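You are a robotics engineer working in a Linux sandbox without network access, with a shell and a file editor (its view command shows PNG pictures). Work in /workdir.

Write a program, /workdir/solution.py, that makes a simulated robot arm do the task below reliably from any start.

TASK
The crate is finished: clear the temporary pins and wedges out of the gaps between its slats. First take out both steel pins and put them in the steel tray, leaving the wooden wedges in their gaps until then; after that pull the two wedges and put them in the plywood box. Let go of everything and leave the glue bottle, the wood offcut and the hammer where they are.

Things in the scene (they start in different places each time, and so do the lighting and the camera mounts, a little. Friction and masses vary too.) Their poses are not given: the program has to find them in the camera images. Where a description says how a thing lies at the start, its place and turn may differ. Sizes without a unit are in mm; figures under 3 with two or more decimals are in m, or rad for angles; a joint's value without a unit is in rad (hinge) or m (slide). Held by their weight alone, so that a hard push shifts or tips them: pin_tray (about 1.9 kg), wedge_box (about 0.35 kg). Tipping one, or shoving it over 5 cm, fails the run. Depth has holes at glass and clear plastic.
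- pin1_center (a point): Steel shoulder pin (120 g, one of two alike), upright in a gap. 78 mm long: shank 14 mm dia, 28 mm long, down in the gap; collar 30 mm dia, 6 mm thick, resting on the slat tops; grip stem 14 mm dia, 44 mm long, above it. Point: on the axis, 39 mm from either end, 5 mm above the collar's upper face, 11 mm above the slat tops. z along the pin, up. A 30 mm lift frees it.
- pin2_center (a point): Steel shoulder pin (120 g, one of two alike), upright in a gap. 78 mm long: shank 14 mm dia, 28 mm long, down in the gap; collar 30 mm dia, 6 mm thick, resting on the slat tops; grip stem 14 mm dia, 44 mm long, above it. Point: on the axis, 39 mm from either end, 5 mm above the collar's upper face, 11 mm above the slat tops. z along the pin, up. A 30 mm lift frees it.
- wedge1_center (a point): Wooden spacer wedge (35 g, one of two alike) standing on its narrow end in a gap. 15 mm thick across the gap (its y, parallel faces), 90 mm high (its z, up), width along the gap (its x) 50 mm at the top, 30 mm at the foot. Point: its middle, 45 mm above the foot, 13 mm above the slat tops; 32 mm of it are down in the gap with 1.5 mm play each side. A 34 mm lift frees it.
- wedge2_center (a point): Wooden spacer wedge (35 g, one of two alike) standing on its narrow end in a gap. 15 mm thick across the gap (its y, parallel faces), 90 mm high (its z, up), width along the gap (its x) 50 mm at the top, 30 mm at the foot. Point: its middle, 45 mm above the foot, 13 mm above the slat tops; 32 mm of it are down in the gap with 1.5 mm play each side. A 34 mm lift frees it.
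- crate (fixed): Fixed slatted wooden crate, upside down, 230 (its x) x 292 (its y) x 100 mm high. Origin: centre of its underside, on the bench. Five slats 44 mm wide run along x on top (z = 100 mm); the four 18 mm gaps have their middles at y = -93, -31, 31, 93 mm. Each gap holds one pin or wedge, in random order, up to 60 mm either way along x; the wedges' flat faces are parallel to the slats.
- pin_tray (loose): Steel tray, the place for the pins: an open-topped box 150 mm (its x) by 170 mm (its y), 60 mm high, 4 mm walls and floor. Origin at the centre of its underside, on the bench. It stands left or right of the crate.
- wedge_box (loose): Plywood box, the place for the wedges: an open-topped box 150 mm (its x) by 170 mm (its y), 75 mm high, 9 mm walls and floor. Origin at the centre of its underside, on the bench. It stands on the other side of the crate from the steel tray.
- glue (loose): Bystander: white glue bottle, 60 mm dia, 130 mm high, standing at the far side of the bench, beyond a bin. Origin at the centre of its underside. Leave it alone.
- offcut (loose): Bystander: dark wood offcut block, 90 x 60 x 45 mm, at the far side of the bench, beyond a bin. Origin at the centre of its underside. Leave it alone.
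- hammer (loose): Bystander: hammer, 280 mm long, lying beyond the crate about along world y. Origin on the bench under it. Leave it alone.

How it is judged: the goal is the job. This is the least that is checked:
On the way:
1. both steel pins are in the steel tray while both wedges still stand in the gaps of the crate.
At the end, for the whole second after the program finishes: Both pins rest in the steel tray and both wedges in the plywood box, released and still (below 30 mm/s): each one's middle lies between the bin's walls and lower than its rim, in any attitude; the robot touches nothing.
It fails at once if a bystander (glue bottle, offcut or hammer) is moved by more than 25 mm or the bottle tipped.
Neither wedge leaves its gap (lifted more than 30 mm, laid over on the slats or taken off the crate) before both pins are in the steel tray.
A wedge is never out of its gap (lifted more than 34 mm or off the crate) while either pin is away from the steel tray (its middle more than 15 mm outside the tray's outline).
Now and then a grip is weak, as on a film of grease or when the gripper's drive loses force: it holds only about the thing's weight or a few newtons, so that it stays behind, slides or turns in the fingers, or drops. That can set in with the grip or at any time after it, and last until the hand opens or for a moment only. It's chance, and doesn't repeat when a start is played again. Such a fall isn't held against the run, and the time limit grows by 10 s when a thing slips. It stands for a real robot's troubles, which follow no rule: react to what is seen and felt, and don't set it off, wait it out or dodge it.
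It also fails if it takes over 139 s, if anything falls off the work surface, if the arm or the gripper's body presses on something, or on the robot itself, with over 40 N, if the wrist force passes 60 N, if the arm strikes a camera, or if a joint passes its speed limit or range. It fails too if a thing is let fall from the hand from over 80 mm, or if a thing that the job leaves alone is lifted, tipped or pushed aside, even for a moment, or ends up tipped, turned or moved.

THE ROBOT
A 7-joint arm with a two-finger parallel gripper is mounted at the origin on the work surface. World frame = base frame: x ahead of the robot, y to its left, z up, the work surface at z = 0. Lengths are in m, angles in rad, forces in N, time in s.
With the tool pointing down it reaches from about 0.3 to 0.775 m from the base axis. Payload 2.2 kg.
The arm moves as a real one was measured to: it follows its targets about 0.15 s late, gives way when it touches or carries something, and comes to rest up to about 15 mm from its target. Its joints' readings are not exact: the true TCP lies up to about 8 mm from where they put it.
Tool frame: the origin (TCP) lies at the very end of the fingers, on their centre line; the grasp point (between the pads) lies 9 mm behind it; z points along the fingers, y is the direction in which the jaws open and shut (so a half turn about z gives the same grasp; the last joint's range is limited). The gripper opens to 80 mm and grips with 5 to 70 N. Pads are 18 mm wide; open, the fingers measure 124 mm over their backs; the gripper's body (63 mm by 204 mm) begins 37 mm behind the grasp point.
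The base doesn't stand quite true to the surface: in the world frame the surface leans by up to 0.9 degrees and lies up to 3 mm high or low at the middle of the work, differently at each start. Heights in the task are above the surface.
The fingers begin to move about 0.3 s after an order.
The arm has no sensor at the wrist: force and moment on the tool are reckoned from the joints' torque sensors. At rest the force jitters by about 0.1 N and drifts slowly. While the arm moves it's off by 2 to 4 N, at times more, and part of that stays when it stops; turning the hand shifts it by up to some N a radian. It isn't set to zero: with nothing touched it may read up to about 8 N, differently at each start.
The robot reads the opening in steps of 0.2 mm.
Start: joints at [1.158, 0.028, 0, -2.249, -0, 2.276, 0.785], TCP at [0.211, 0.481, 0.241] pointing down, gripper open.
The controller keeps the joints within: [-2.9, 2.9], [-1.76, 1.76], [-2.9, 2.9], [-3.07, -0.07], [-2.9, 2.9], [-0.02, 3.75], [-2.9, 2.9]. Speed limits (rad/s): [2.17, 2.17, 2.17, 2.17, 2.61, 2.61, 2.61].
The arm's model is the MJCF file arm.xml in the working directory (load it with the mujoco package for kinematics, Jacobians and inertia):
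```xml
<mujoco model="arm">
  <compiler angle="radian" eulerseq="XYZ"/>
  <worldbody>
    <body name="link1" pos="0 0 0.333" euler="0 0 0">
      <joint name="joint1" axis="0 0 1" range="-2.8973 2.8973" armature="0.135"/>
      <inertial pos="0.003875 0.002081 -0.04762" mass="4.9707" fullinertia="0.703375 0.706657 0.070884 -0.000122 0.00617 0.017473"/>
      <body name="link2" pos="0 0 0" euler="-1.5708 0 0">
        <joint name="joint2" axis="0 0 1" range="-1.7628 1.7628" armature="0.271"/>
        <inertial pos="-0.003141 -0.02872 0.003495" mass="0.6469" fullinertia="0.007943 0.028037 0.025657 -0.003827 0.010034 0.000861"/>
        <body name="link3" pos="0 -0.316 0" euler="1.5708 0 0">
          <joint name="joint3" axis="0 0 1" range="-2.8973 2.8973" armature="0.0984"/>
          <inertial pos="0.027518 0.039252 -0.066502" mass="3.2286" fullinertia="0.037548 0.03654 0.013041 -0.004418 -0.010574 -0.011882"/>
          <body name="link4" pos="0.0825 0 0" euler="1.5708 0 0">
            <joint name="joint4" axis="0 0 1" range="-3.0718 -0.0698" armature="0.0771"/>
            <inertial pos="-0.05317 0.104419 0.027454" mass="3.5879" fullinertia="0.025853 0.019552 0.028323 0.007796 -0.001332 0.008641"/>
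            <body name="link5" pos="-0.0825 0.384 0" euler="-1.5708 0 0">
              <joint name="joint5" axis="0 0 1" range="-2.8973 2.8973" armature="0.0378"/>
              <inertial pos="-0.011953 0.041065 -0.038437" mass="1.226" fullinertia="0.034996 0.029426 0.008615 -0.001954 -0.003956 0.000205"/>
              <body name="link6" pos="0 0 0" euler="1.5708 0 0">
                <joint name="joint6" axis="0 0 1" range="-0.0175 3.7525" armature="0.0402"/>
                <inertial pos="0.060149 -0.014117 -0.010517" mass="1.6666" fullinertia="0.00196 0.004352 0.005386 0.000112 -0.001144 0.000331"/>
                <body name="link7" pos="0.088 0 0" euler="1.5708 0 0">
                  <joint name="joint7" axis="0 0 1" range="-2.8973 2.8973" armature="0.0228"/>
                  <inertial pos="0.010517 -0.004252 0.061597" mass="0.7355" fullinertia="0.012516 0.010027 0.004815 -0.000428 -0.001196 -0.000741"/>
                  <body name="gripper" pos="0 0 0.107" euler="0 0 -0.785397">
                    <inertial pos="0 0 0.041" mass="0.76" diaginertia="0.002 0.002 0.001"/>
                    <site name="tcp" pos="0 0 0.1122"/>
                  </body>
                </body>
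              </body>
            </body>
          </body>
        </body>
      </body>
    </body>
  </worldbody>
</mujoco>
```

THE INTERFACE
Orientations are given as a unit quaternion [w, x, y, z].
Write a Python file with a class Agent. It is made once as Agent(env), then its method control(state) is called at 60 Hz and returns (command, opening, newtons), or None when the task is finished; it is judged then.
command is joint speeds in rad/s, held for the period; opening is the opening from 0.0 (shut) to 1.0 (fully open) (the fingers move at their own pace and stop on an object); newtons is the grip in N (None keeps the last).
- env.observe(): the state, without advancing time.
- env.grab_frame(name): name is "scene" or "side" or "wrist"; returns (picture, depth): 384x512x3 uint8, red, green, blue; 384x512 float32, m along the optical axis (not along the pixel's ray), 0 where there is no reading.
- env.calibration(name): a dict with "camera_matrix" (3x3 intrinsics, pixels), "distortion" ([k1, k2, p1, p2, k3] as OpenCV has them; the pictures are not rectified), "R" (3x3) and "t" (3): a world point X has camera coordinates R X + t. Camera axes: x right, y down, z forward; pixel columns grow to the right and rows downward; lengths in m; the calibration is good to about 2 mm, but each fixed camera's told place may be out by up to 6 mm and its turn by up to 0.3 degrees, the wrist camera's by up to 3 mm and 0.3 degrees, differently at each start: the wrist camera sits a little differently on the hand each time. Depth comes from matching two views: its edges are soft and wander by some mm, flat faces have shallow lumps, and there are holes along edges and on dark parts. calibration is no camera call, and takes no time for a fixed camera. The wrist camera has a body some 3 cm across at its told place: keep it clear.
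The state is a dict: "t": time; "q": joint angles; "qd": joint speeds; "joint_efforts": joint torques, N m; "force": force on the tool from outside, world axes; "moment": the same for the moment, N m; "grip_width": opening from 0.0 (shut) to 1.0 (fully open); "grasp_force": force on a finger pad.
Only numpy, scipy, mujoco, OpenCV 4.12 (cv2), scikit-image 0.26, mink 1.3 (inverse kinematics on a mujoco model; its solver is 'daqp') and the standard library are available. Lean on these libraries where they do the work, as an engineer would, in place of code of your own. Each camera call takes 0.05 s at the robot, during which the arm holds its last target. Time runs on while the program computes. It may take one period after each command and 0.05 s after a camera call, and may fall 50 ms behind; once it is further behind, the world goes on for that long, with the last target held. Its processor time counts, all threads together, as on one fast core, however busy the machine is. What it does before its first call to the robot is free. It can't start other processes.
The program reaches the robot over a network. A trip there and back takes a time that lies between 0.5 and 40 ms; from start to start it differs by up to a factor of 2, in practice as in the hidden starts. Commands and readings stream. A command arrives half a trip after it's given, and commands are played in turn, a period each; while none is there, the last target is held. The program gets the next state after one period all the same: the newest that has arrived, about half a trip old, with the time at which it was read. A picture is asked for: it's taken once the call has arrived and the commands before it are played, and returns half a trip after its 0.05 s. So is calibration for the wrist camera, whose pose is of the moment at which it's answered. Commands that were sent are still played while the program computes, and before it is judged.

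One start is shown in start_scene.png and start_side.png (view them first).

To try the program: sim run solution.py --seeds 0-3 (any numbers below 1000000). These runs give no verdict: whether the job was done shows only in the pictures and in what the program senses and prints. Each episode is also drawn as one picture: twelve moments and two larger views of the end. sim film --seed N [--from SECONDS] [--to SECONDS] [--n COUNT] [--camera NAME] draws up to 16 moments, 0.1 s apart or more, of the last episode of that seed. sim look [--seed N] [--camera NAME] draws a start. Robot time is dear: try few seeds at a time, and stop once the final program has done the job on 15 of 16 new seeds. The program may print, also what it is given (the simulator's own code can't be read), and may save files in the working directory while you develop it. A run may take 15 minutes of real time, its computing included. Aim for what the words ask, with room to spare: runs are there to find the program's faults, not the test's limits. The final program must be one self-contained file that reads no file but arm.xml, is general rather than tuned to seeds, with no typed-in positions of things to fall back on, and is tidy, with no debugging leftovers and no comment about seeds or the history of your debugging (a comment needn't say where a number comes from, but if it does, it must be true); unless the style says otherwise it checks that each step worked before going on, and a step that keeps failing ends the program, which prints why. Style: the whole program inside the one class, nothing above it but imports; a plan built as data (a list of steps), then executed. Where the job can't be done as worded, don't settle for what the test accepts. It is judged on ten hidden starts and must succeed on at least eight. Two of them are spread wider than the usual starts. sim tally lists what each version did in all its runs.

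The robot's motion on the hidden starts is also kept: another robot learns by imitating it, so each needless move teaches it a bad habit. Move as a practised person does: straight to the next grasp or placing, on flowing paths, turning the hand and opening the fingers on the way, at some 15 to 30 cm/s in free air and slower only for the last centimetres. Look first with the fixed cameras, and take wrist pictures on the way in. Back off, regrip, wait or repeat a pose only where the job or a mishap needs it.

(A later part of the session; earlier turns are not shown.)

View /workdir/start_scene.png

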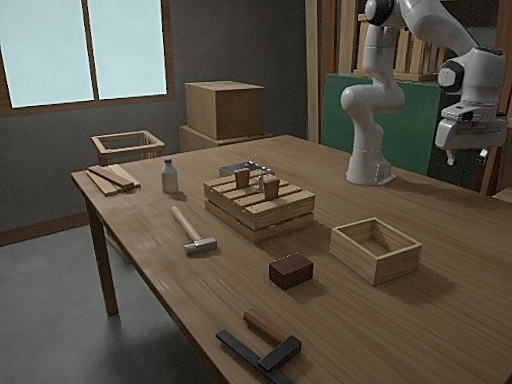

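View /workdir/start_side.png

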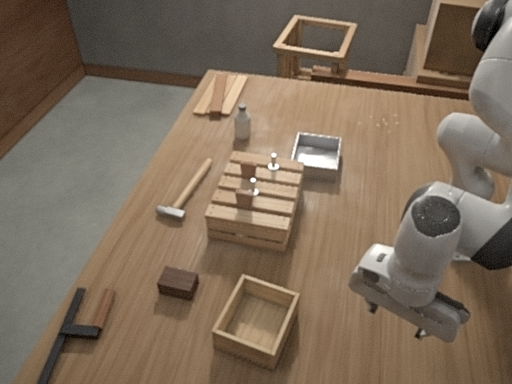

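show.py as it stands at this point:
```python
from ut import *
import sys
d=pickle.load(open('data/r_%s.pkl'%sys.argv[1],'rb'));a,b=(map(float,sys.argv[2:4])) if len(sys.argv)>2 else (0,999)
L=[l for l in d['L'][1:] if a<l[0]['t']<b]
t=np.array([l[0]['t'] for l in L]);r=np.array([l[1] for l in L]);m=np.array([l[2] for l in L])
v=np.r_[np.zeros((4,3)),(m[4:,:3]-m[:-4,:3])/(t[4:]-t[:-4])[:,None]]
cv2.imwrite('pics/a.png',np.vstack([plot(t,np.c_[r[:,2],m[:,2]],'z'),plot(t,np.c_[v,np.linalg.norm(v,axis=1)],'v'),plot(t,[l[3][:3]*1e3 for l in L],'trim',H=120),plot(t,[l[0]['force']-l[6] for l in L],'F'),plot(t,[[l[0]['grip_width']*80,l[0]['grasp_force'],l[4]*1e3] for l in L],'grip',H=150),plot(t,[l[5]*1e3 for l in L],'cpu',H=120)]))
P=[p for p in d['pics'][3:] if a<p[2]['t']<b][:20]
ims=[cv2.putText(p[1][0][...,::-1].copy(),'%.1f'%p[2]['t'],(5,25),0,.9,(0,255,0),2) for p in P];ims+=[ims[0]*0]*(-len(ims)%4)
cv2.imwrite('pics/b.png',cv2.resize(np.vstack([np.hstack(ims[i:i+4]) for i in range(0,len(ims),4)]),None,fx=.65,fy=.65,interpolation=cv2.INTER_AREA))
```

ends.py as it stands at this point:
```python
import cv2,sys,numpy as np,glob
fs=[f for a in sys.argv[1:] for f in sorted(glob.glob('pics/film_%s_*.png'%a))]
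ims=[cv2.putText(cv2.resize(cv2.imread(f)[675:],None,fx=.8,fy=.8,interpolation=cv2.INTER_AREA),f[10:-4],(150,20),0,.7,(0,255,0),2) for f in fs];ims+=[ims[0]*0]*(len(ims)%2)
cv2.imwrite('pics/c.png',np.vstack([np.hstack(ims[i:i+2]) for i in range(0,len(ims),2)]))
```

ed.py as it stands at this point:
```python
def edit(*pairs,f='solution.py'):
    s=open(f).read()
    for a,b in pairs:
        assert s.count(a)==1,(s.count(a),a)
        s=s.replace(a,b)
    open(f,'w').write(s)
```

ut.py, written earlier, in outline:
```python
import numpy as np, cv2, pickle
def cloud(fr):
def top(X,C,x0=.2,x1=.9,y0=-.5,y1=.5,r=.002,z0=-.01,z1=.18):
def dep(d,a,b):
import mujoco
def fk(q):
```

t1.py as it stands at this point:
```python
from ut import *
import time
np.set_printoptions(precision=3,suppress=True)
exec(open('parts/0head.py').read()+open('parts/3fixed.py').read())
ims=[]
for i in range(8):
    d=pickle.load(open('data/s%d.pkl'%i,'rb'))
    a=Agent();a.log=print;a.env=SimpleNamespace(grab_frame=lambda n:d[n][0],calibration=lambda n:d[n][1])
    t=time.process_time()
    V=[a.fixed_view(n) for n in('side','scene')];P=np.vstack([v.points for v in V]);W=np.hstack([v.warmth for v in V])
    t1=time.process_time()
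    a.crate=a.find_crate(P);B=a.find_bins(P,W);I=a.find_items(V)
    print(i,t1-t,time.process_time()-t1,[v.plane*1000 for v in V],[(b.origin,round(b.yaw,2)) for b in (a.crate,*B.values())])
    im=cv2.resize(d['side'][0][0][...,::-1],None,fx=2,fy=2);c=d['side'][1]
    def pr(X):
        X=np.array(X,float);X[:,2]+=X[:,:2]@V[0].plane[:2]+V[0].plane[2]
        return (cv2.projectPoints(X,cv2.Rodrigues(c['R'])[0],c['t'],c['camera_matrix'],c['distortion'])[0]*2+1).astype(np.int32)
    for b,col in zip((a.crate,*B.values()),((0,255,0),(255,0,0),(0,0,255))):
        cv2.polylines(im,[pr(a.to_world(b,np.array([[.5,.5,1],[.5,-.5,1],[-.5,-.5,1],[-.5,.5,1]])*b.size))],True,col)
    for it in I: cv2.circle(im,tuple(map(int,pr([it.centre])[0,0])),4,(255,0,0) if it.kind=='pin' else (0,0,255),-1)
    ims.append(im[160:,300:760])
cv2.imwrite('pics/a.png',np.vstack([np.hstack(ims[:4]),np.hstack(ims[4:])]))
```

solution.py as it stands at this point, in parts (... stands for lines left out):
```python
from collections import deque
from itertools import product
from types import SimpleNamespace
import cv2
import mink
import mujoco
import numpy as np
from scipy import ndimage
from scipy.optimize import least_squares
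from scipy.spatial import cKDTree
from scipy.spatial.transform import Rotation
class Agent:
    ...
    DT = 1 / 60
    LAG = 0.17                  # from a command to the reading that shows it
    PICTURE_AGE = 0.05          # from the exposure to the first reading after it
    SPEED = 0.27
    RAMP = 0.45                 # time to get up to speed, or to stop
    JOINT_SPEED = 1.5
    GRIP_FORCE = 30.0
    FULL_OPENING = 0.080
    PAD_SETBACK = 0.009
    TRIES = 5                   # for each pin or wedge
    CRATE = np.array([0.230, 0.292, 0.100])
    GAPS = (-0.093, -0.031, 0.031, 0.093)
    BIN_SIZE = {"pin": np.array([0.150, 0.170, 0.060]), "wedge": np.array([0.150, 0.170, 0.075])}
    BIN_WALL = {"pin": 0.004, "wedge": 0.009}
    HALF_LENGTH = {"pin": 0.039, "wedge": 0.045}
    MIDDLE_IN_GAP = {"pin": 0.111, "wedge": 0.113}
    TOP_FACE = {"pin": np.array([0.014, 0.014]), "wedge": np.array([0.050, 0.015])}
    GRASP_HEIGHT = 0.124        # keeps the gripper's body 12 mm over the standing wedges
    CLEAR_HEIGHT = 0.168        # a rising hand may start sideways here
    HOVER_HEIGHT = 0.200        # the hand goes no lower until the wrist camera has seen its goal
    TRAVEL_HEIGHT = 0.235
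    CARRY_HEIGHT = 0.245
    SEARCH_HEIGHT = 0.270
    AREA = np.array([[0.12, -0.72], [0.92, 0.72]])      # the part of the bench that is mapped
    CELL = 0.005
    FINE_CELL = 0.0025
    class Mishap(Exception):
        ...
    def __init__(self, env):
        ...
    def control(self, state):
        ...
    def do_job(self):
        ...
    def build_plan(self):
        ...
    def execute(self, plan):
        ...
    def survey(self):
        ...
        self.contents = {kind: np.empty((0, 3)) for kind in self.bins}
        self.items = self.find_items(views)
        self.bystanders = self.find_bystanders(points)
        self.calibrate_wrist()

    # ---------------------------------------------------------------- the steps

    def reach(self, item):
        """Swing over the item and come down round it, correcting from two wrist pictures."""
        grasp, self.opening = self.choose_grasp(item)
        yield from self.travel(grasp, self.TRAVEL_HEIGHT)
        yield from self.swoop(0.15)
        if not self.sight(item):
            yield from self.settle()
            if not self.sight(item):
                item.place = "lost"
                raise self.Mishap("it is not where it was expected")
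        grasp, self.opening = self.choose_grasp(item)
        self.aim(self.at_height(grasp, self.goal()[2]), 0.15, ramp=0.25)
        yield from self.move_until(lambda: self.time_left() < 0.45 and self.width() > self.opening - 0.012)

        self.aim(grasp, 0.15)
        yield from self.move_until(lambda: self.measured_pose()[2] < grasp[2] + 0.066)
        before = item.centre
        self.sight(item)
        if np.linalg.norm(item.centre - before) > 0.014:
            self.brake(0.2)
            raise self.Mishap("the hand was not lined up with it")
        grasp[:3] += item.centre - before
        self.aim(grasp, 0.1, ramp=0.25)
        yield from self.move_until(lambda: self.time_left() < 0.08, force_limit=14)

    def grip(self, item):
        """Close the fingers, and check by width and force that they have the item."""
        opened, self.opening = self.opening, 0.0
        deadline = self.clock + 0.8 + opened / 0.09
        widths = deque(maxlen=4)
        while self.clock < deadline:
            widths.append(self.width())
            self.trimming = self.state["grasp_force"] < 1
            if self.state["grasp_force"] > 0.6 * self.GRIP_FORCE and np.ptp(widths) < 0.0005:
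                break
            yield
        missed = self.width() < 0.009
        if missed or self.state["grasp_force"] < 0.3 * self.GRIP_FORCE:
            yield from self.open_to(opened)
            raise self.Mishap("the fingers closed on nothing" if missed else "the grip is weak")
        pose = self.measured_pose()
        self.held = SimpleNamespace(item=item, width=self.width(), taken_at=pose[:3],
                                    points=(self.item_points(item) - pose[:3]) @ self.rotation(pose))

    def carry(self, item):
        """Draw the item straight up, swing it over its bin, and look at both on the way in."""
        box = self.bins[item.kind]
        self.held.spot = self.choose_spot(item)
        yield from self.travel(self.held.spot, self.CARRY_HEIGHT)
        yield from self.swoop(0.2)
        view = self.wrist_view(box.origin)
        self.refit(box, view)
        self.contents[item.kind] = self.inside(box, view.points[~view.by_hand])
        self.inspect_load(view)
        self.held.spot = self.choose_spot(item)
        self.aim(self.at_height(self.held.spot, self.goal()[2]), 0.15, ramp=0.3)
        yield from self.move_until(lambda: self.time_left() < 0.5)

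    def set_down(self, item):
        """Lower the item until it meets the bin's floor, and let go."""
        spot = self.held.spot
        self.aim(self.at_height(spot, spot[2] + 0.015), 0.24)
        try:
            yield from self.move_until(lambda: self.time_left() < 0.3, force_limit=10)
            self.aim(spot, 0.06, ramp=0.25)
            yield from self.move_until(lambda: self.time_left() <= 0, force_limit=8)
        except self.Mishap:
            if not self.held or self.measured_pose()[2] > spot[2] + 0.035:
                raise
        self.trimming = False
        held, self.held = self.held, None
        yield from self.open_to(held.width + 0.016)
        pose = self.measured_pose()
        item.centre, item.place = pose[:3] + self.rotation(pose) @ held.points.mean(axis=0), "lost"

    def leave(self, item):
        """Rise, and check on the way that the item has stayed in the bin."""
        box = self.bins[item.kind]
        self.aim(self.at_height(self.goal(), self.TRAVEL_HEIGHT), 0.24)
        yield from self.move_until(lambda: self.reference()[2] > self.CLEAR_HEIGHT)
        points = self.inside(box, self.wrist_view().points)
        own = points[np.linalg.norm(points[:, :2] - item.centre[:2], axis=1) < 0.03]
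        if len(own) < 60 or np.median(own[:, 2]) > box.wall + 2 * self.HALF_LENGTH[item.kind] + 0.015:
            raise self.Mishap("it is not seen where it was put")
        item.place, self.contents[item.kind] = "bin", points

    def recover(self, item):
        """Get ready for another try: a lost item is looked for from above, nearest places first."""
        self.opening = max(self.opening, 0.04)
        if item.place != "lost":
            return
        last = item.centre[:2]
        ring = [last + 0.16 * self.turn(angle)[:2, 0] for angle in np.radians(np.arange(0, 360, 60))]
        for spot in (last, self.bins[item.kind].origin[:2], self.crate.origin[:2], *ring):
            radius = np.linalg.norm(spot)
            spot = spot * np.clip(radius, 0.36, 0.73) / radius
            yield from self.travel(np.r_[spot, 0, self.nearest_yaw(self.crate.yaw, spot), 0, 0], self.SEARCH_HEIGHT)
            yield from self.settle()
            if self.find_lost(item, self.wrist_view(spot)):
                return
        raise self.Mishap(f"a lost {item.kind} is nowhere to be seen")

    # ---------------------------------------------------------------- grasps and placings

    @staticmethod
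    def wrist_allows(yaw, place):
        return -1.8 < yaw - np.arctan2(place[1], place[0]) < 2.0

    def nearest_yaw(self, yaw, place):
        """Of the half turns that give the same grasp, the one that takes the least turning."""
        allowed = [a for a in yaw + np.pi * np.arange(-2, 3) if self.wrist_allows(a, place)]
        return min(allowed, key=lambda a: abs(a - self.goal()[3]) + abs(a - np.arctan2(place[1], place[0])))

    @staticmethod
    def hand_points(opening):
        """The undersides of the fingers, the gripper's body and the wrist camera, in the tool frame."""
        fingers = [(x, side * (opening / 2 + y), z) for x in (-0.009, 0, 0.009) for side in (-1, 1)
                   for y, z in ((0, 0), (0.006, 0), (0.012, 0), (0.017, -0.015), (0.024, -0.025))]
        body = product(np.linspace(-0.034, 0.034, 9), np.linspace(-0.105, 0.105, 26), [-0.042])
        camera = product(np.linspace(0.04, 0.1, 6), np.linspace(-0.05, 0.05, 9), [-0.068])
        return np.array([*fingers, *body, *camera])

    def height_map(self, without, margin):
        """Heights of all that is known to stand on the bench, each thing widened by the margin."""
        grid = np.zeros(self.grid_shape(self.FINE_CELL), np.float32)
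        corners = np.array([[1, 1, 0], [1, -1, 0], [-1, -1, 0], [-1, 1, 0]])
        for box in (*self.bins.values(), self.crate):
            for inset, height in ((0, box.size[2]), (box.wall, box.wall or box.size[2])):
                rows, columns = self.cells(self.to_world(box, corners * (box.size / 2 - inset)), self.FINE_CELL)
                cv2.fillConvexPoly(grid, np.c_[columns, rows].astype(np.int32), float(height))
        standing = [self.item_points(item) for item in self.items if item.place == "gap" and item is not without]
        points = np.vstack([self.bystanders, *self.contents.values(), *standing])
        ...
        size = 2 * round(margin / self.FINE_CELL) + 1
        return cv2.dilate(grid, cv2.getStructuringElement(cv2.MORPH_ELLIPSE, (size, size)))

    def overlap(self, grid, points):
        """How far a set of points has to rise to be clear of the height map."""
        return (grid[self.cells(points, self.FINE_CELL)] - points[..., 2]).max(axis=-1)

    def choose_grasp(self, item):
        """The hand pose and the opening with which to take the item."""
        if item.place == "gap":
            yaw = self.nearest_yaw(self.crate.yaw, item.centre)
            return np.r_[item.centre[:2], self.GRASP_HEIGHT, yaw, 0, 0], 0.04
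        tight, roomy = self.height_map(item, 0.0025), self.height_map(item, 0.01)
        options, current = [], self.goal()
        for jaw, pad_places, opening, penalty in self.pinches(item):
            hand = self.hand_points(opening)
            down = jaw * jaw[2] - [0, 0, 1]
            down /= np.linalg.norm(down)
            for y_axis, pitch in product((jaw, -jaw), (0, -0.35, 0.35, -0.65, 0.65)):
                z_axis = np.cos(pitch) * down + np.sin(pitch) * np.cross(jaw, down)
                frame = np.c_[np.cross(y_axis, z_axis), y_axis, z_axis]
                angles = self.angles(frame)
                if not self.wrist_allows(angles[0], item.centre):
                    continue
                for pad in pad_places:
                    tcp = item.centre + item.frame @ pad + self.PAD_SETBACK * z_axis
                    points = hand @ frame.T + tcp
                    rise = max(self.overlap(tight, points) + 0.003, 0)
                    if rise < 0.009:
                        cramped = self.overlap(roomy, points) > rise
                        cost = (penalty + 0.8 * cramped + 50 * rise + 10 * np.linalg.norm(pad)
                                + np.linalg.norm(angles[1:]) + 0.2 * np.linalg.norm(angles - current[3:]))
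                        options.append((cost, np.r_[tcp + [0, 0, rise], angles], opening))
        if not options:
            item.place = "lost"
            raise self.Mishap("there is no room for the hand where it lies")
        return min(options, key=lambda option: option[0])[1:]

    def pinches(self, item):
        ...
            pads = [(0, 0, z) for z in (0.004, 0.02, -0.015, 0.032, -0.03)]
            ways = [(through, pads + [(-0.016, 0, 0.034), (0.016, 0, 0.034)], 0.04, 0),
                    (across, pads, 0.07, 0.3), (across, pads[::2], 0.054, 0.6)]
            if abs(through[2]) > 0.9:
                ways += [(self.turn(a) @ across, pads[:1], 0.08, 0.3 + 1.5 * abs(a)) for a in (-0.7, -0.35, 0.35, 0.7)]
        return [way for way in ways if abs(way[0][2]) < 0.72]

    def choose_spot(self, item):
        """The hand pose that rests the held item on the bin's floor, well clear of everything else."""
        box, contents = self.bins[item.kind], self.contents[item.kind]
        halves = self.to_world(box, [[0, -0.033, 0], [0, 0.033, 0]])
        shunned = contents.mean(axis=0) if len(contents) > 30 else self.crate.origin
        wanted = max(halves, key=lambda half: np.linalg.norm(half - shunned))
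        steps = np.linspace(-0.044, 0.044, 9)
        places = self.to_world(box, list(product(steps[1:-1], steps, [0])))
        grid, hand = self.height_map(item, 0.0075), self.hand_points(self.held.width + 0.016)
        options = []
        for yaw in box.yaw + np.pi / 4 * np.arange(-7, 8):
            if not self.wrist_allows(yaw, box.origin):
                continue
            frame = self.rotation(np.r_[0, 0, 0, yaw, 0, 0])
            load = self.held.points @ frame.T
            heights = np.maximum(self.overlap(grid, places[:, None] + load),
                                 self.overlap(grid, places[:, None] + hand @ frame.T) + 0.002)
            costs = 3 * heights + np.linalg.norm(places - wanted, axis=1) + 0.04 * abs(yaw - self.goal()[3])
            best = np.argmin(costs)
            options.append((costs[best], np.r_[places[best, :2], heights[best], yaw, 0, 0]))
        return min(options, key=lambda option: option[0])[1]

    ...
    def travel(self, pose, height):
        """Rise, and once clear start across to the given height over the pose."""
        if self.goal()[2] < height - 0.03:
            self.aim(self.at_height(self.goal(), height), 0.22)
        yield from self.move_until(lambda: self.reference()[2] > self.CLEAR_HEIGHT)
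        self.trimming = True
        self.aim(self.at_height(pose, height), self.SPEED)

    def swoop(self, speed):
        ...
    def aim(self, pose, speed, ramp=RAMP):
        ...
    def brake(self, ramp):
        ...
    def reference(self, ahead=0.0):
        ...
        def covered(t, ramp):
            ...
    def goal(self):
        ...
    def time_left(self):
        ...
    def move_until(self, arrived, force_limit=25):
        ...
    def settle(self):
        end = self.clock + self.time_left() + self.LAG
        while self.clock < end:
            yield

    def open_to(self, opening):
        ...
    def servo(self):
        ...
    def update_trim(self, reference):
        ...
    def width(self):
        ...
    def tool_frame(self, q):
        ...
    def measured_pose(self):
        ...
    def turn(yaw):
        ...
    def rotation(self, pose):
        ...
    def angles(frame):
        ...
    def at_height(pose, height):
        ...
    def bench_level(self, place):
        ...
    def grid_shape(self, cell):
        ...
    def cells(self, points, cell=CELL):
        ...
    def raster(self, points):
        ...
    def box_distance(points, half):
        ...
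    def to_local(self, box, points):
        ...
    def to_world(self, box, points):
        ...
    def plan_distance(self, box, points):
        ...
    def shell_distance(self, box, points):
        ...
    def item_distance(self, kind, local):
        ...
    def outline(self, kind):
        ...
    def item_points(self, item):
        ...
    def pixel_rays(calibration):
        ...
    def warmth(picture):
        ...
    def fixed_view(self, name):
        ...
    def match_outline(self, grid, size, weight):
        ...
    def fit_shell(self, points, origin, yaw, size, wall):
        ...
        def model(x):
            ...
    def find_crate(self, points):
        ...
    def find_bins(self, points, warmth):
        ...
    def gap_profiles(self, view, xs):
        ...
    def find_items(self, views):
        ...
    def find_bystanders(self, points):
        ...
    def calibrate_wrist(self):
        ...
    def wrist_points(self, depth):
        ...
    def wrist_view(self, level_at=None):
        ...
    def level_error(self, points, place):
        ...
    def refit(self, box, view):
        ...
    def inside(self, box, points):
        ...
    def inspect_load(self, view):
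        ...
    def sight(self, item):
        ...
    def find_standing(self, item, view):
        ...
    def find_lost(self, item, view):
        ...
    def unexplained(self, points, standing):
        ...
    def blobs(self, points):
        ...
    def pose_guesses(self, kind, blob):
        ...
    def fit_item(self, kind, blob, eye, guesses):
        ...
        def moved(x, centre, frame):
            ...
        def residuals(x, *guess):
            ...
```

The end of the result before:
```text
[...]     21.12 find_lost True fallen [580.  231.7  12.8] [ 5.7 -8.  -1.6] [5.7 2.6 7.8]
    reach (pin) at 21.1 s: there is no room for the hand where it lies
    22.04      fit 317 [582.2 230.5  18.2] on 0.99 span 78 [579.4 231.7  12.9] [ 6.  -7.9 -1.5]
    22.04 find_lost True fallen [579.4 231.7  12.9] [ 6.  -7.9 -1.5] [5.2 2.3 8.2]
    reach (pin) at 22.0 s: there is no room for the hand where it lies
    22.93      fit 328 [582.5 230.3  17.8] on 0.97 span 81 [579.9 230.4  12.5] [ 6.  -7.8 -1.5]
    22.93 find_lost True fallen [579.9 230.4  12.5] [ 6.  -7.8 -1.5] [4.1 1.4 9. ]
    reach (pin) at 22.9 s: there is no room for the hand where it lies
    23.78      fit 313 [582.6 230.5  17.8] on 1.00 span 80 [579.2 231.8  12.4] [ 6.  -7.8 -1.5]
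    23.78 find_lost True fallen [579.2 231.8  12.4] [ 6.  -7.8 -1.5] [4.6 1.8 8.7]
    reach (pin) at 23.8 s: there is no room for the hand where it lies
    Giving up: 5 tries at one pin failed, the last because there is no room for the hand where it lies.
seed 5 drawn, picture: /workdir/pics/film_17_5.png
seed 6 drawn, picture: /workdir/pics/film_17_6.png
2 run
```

```bash
cd /workdir; python show.py 65_0 4 33; python ends.py 17
```

View /workdir/pics/c.png

View /workdir/pics/a.png

View /workdir/pics/b.png

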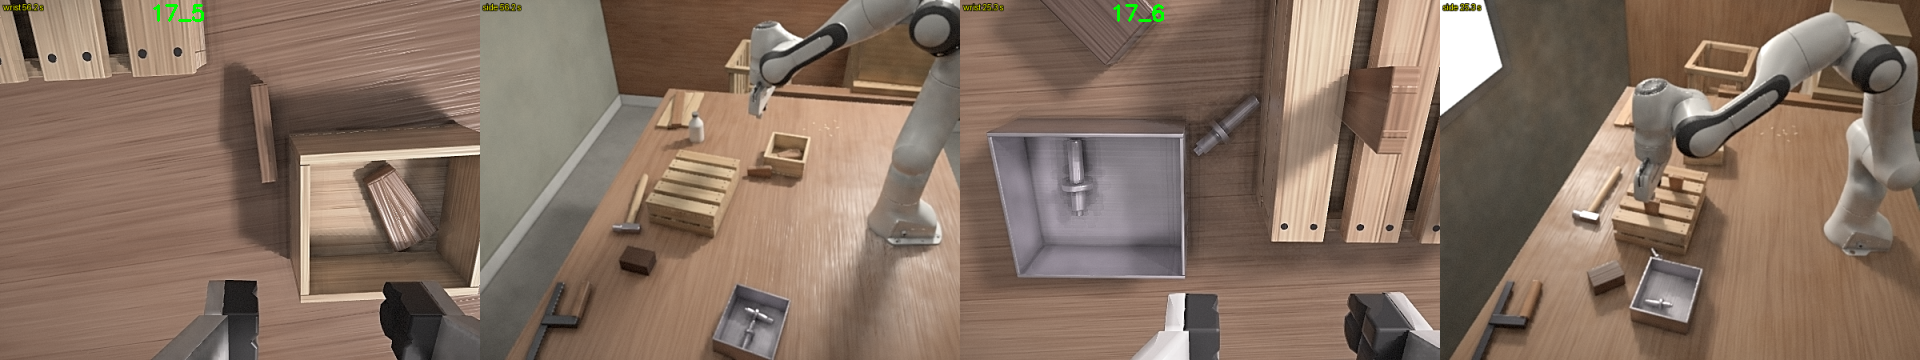

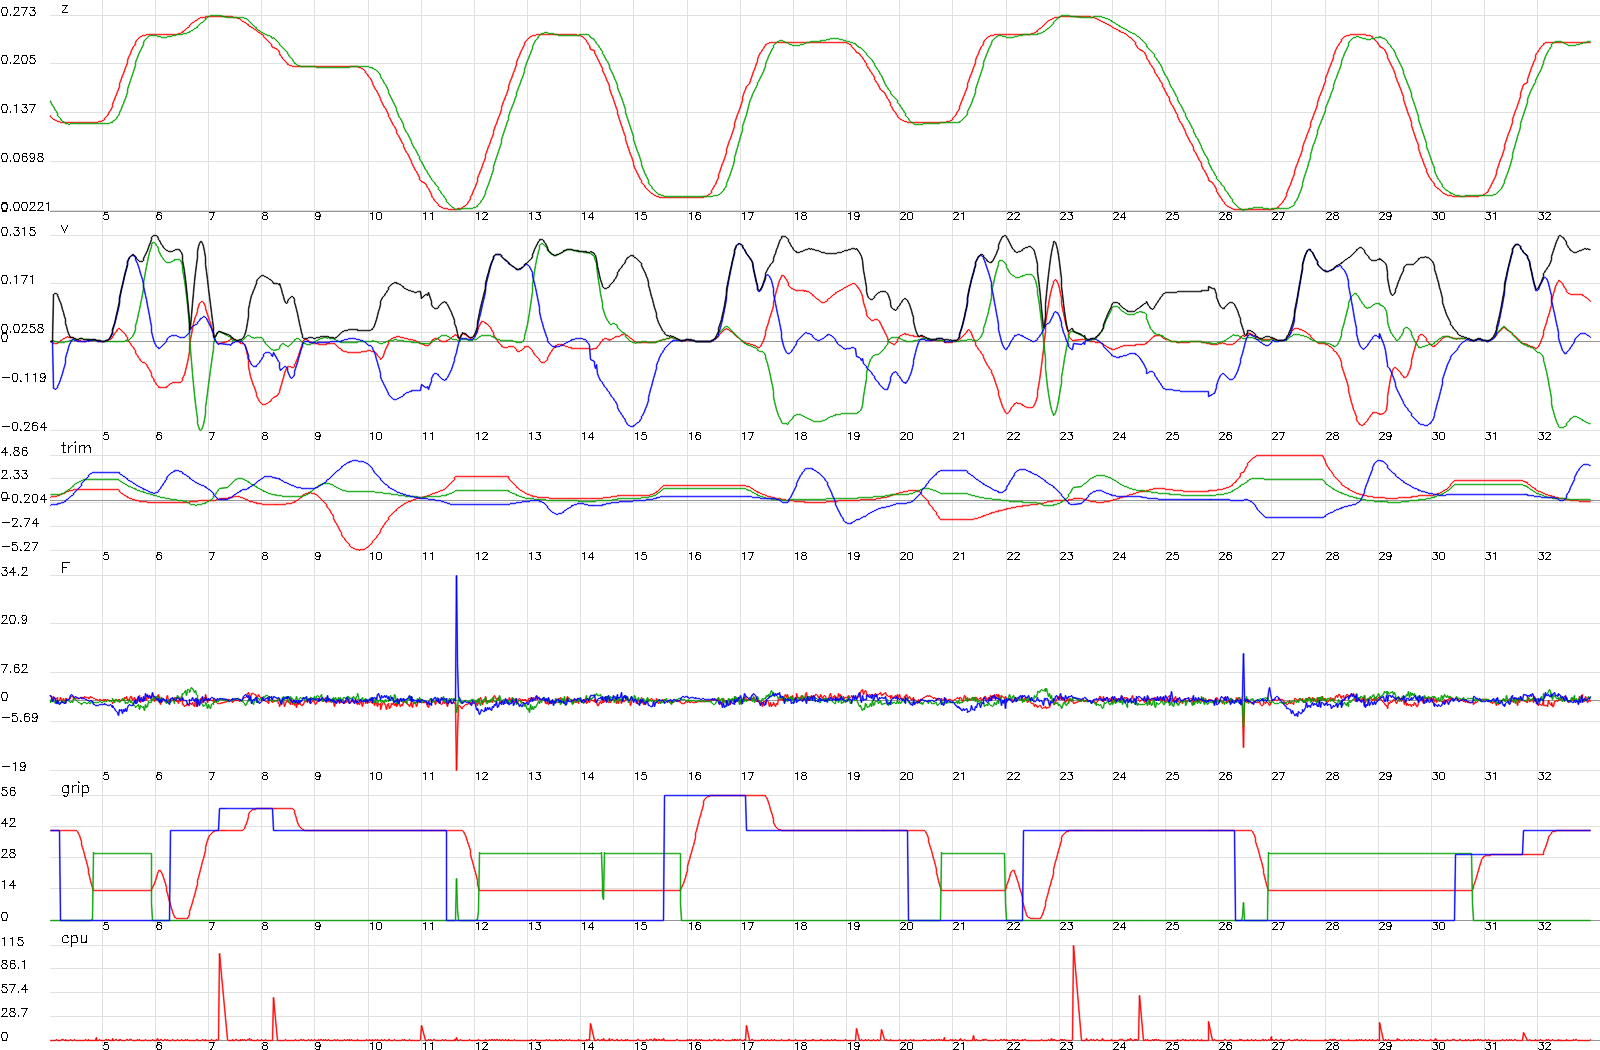

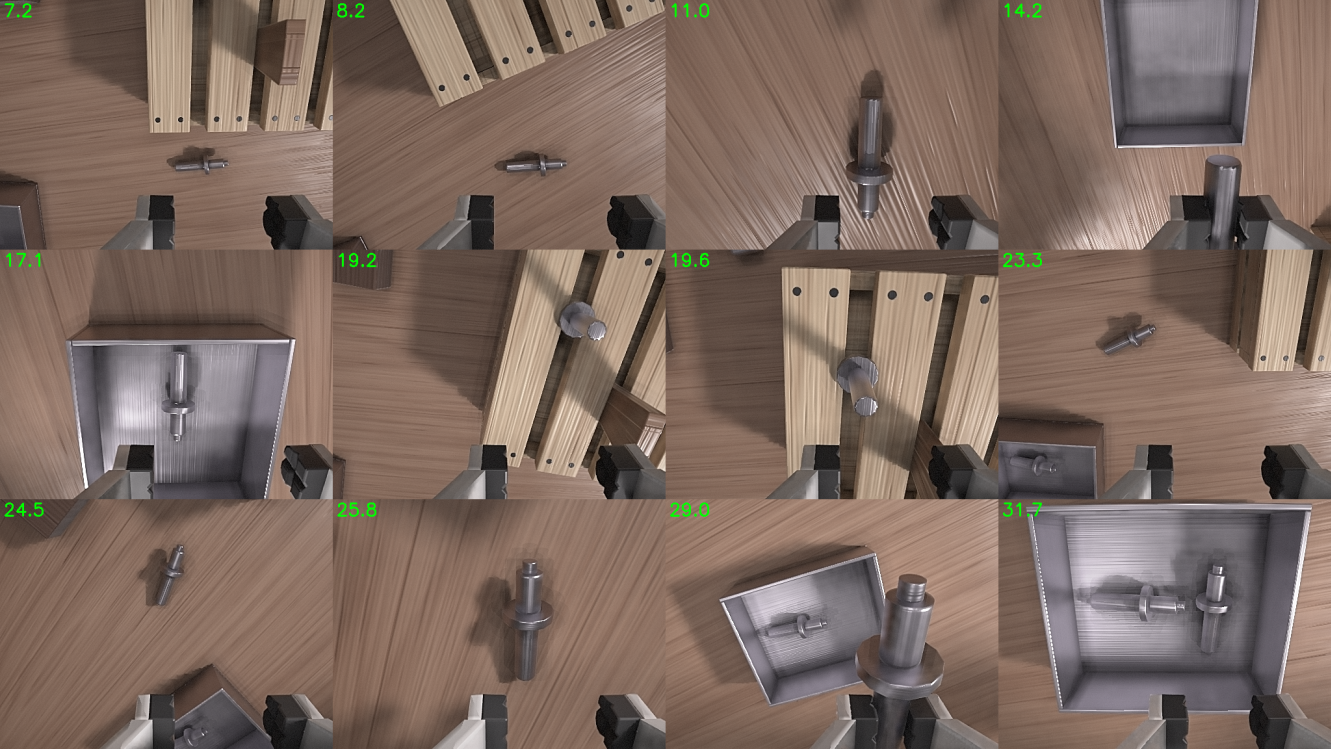

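```bash
cd /workdir; cp solution.py v2.py; python - <<'E'
from ed import edit
s=open('solution.py').read()
a=s.index('    def choose_grasp');b=s.index('    def choose_spot')
s=s[:a]+'''    def hand_frames(self, jaw, place):
        """Tool axes and angles that have the given jaw direction, leaning more or less about it."""
        down = jaw * jaw[2] - [0, 0, 1]
        down /= np.linalg.norm(down)
        ahead = np.cross(jaw, down)
        for side, lean in product((1, -1), (0, -0.3, 0.3, -0.6, 0.6)):
            c, s = np.cos(lean), np.sin(lean)
            frame = np.array([side * (c * ahead - s * down), side * jaw, c * down + s * ahead]).T
            angles = self.angles(frame)
            if self.wrist_allows(angles[0], place):
                yield frame, angles

    def choose_grasp(self, item):
        """The hand pose and the opening with which to take the item, or None if there is no room."""
        if item.place == "gap":
            yaw = self.nearest_yaw(self.crate.yaw, item.centre)
            return np.r_[item.centre[:2], self.GRASP_HEIGHT, yaw, 0, 0], 0.04
        tight, roomy = self.height_map(item, 0.0025), self.height_map(item, 0.01)
        options, current = [], self.goal()[3:]
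        for jaw, pads, opening, penalty in self.pinches(item):
            hand = self.hand_points(opening)
            for frame, angles in self.hand_frames(jaw, item.centre):
                tcps = item.centre + pads @ item.frame.T + self.PAD_SETBACK * frame[:, 2]
                points = tcps[:, None] + hand @ frame.T
                rises = np.maximum(self.overlap(tight, points) + 0.004, 0)
                effort = penalty + np.linalg.norm(angles[1:]) + 0.2 * np.linalg.norm(angles - current)
                for i in np.flatnonzero(rises < 0.007):
                    cramped = self.overlap(roomy, points[i]) > rises[i]
                    cost = effort + 0.8 * cramped + 50 * rises[i] + 10 * np.linalg.norm(pads[i] - pads[0])
                    options.append((cost, np.r_[tcps[i] + [0, 0, rises[i]], angles], opening))
        return min(options, key=lambda option: option[0])[1:] if options else None

    def pinches(self, item):
        """Ways to pinch a fallen item: jaw direction, pad places on it (best first), opening, penalty.

        Pinched askew, a lying thing turns into line as the jaws shut.
        """
        skews = (-0.75, -0.5, -0.25, 0.25, 0.5, 0.75)
        across, through, axis = item.frame.T
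        if item.kind == "pin":
            level = self.turn(np.arctan2(axis[1], axis[0]))[:, 1]
            shaft = np.outer([0.015, 0.022, 0.029, -0.025], [0, 0, 1])
            collar = np.outer([-0.008, -0.003, -0.013], [0, 0, 1])
            ways = [(np.cos(a) * level + np.sin(a) * np.cross(axis, level), shaft, opening, penalty)
                    for a in np.radians(np.arange(-90, 90, 18)) for opening, penalty in ((0.04, 0), (0.026, 0.3))]
            if abs(axis[2]) < 0.4:
                ways += [(self.turn(a) @ level, shaft, 0.05, 1.5 * abs(a)) for a in skews]
                ways += [(self.turn(a) @ level, collar, 0.052, 0.5 + 1.5 * abs(a)) for a in (0, *skews)]
        else:
            middle = np.outer([0.004, 0.014, -0.008, 0.024, -0.02, 0.034, -0.032], [0, 0, 1])
            faces = np.vstack([middle + [x, 0, 0] for x in (0, -0.012, 0.012)]
                              + [(x, 0, 0.036) for x in (-0.018, 0.018)])
            ways = [(through, faces, 0.04, 0), (through, faces, 0.027, 0.3),
                    (across, middle, 0.07, 0.3), (across, middle[::2], 0.054, 0.6)]
            if abs(through[2]) > 0.9:
                ways += [(self.turn(a) @ across, middle[:5], 0.08, 0.3 + 1.5 * abs(a)) for a in skews]
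            else:
                ways += [(self.turn(a) @ through, faces, 0.055, 0.3 + 1.5 * abs(a)) for a in skews]
        return [way for way in ways if abs(way[0][2]) < 0.72]

    def choose_push(self, item):
        """Start and end poses of the fingertip push that brings a lying item into the most room."""
        grid, hand = self.height_map(item, 0.0025), self.hand_points(0)
        room = ndimage.distance_transform_edt(grid < item.centre[2] + 0.005) * self.FINE_CELL
        points, axis = self.item_points(item), item.frame[:, 2]
        stances = [(hand @ frame.T, angles) for quarter in (0, 1)
                   for frame, angles in self.hand_frames(self.turn(self.crate.yaw)[:, quarter], item.centre)]
        shares = np.linspace(0, 1, 8)[:, None]
        options = []
        for heading, (offset, length) in product(np.arange(8) * np.pi / 4, ((0, 0.1), (-0.03, 0.05), (0.03, 0.05))):
            turn = self.turn(self.crate.yaw + heading)
            way, contact = turn[:, 0], item.centre + offset * axis
            local = (points - contact) @ turn
            met = local[np.abs(local[:, 1]) < 0.016]
            track = room[self.cells(contact + shares * length * way, self.FINE_CELL)]
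            if track[1:].min() < 0.004:
                continue
            start, end = contact + (met[:, 0].min() - 0.019) * way, contact + (met[:, 0].min() + length - 0.012) * way
            gain = min(track[-1], 0.11) + 2 * abs(offset * (axis @ turn[:, 1]))
            for shape, angles in stances:
                rise = self.overlap(grid, (start + shares * (end - start))[:, None] + shape).max() + 0.005
                if rise < met[:, 2].max() - 0.006:
                    up = np.array([0, 0, rise])
                    options.append((gain - 0.03 * np.linalg.norm(angles[1:]),
                                    np.r_[start + up, angles], np.r_[end + up, angles]))
        return max(options, key=lambda option: option[0])[1:] if options else None

'''+s[b:]
a=s.index('    def reach');b=s.index('    def grip')
s=s[:a]+'''    def reach(self, item):
        """Swing over the item and come down round it, correcting from two wrist pictures."""
        yield from self.travel(self.prepare_grasp(item), self.TRAVEL_HEIGHT)
        yield from self.swoop(0.15)
        if not self.sight(item):
            yield from self.settle()
            if not self.sight(item):
                item.place = "lost"
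                raise self.Mishap("it is not where it was expected")
        grasp = self.prepare_grasp(item)
        self.aim(self.at_height(grasp, self.goal()[2]), 0.15, ramp=0.25)
        yield from self.move_until(lambda: self.time_left() < 0.45)

        if item.place == "gap":
            self.aim(grasp, 0.15)
            yield from self.move_until(lambda: self.reference(-self.LAG)[2] < grasp[2] + 0.064)
        else:                           # a fallen item may lie close by a wall: line up first, then go gently
            self.aim(self.at_height(grasp, grasp[2] + 0.075), 0.2)
            yield from self.settle()
        before = item.centre
        self.sight(item)
        if np.linalg.norm(item.centre - before) > 0.014:
            self.brake(0.2)
            raise self.Mishap("the hand was not lined up with it")
        grasp[:3] += item.centre - before
        if item.place == "gap":
            self.aim(grasp, 0.1, ramp=0.25)
        else:
            self.aim(self.at_height(grasp, self.goal()[2]), 0.1, ramp=0.25)
            self.aim(grasp, 0.07)
        yield from self.move_until(lambda: self.time_left() < 0.08, force_limit=12)

    def prepare_grasp(self, item):
        """Set the fingers for the item and return the pose to take it in."""
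        choice = self.choose_grasp(item)
        if choice is None:
            raise self.Mishap("there is no room for the hand where it lies")
        grasp, self.opening = choice
        return grasp

'''+s[b:]
a=s.index('    def recover');b=s.index('    # ---------------------------------------------------------------- grasps')
s=s[:a]+'''    def recover(self, item):
        """Get ready for another try: find a lost item, and push it clear if it cannot be taken."""
        for _ in range(self.TRIES):
            if item.place == "lost":
                yield from self.search(item)
            if item.place != "fallen" or self.choose_grasp(item):
                return
            yield from self.nudge(item)
        raise self.Mishap(f"a fallen {item.kind} could not be pushed clear")

    def search(self, item):
        """Look down on one place after another, nearest first, until the item is found."""
        self.opening = max(self.opening, 0.04)
        last = item.centre[:2]
        ring = [last + 0.16 * self.turn(angle)[:2, 0] for angle in np.radians(np.arange(0, 360, 60))]
        for spot in (self.goal()[:2], last, self.bins[item.kind].origin[:2], self.crate.origin[:2], *ring):
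            radius = np.linalg.norm(spot)
            spot = spot * np.clip(radius, 0.36, 0.73) / radius
            yield from self.travel(np.r_[spot, 0, self.nearest_yaw(self.crate.yaw, spot), 0, 0], self.SEARCH_HEIGHT)
            yield from self.settle()
            if self.find_lost(item, self.wrist_view(spot)):
                return
        raise self.Mishap(f"a lost {item.kind} is nowhere to be seen")

    def nudge(self, item):
        """Push the item along with shut fingers; the push ends early if it meets resistance."""
        push = self.choose_push(item)
        if push is None:
            raise self.Mishap(f"a {item.kind} has fallen where the fingers cannot get at it")
        self.opening, item.place = 0.0, "lost"
        start, end = push
        yield from self.travel(start, self.HOVER_HEIGHT)
        try:
            for pose, speed in ((self.at_height(start, start[2] + 0.07), 0.2), (start, 0.07), (end, 0.07)):
                yield from self.move_until(lambda: self.time_left() < 0.15, force_limit=10)
                self.aim(pose, speed)
            yield from self.move_until(lambda: self.time_left() <= 0, force_limit=7)
        except self.Mishap as mishap:
            print(f"nudge ({item.kind}) at {self.state['t']:.1f} s: {mishap}")

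'''+s[b:]
open('solution.py','w').write(s)
edit(("""            if self.state["grasp_force"] > 0.6 * self.GRIP_FORCE and np.ptp(widths) < 0.0005:
""","""            stopped = self.width() < opened - 0.003 and np.ptp(widths) < 0.0005
            if stopped and self.state["grasp_force"] > 0.6 * self.GRIP_FORCE:
"""),
("        self.contents[item.kind] = self.inside(box, view.points[~view.by_hand])\n",
 "        seen = self.inside(box, view.points[~view.by_hand])\n        self.contents[item.kind] = np.vstack([self.contents[item.kind], seen])\n"),
("self.open_to(held.width + 0.016)","self.open_to(self.width() + 0.016)"),("self.held.width + 0.016","self.width() + 0.016"),("width=self.width(), ",""),
("""        while self.clock < end:
            yield
""","""        yield from self.move_until(lambda: self.clock >= end)
"""),
("""        if self.goal()[2] < height - 0.03:
""","""        if self.goal()[2] < self.HOVER_HEIGHT:
"""),
("""        yield from self.move_until(lambda: self.reference()[2] > self.CLEAR_HEIGHT)
        self.trimming""","""        yield from self.move_until(lambda: self.reference()[2] > self.CLEAR_HEIGHT or not self.strokes)
        self.trimming"""),
)
E
cat > mc.py <<'E'
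from ut import *
from solution import *
import time
rng=np.random.default_rng(0);R=[]
for i in range(8):
    d=pickle.load(open('data/s%d.pkl'%i,'rb'))
    a=Agent(SimpleNamespace(grab_frame=lambda n:d[n][0],calibration=lambda n:d[n][1],observe=lambda:d['state']));a.survey()
    for it in (a.items[0],a.items[2]):
        c0=it.centre;b=a.bins[it.kind];r=[];it.place='fallen';t=time.time()
        while len(r)<20:
            c=c0+(b.origin-c0)*rng.uniform(0,1)+rng.normal(0,.05,3);T=a.turn(rng.uniform(0,6.28))
            if it.kind=='pin': c[2]=.0135;it.frame=T@Rotation.from_rotvec([0,np.pi/2+.17,0]).as_matrix()
            else: c[2]=.0075;it.frame=T@Rotation.from_rotvec([np.pi/2,0,0]).as_matrix()
            it.centre=c;P=a.item_points(it)
            if min(a.plan_distance(x,P).min() for x in (a.crate,b))<0: continue
            r.append(0 if a.choose_grasp(it) else 1 if a.choose_push(it) else 2)
        print(i,it.kind,np.bincount(r,minlength=3),round((time.time()-t)/20,2));R+=r
print(np.bincount(R)/len(R))
E
OMP_NUM_THREADS=1 python mc.py
```

```text
0 pin [ 6  4 10] 0.03
0 wedge [8 7 5] 0.02
1 pin [18  2  0] 0.02
1 wedge [ 0  6 14] 0.03
2 pin [19  1  0] 0.02
2 wedge [ 0  1 19] 0.02
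3 pin [17  3  0] 0.02
3 wedge [ 4 15  1] 0.02
4 pin [12  8  0] 0.03
4 wedge [ 4 16  0] 0.02
5 pin [18  1  1] 0.02
5 wedge [12  5  3] 0.02
6 pin [5 7 8] 0.03
6 wedge [ 4 13  3] 0.03
7 pin [18  2  0] 0.03
7 wedge [ 0  7 13] 0.04
[0.453 0.306 0.241]
```

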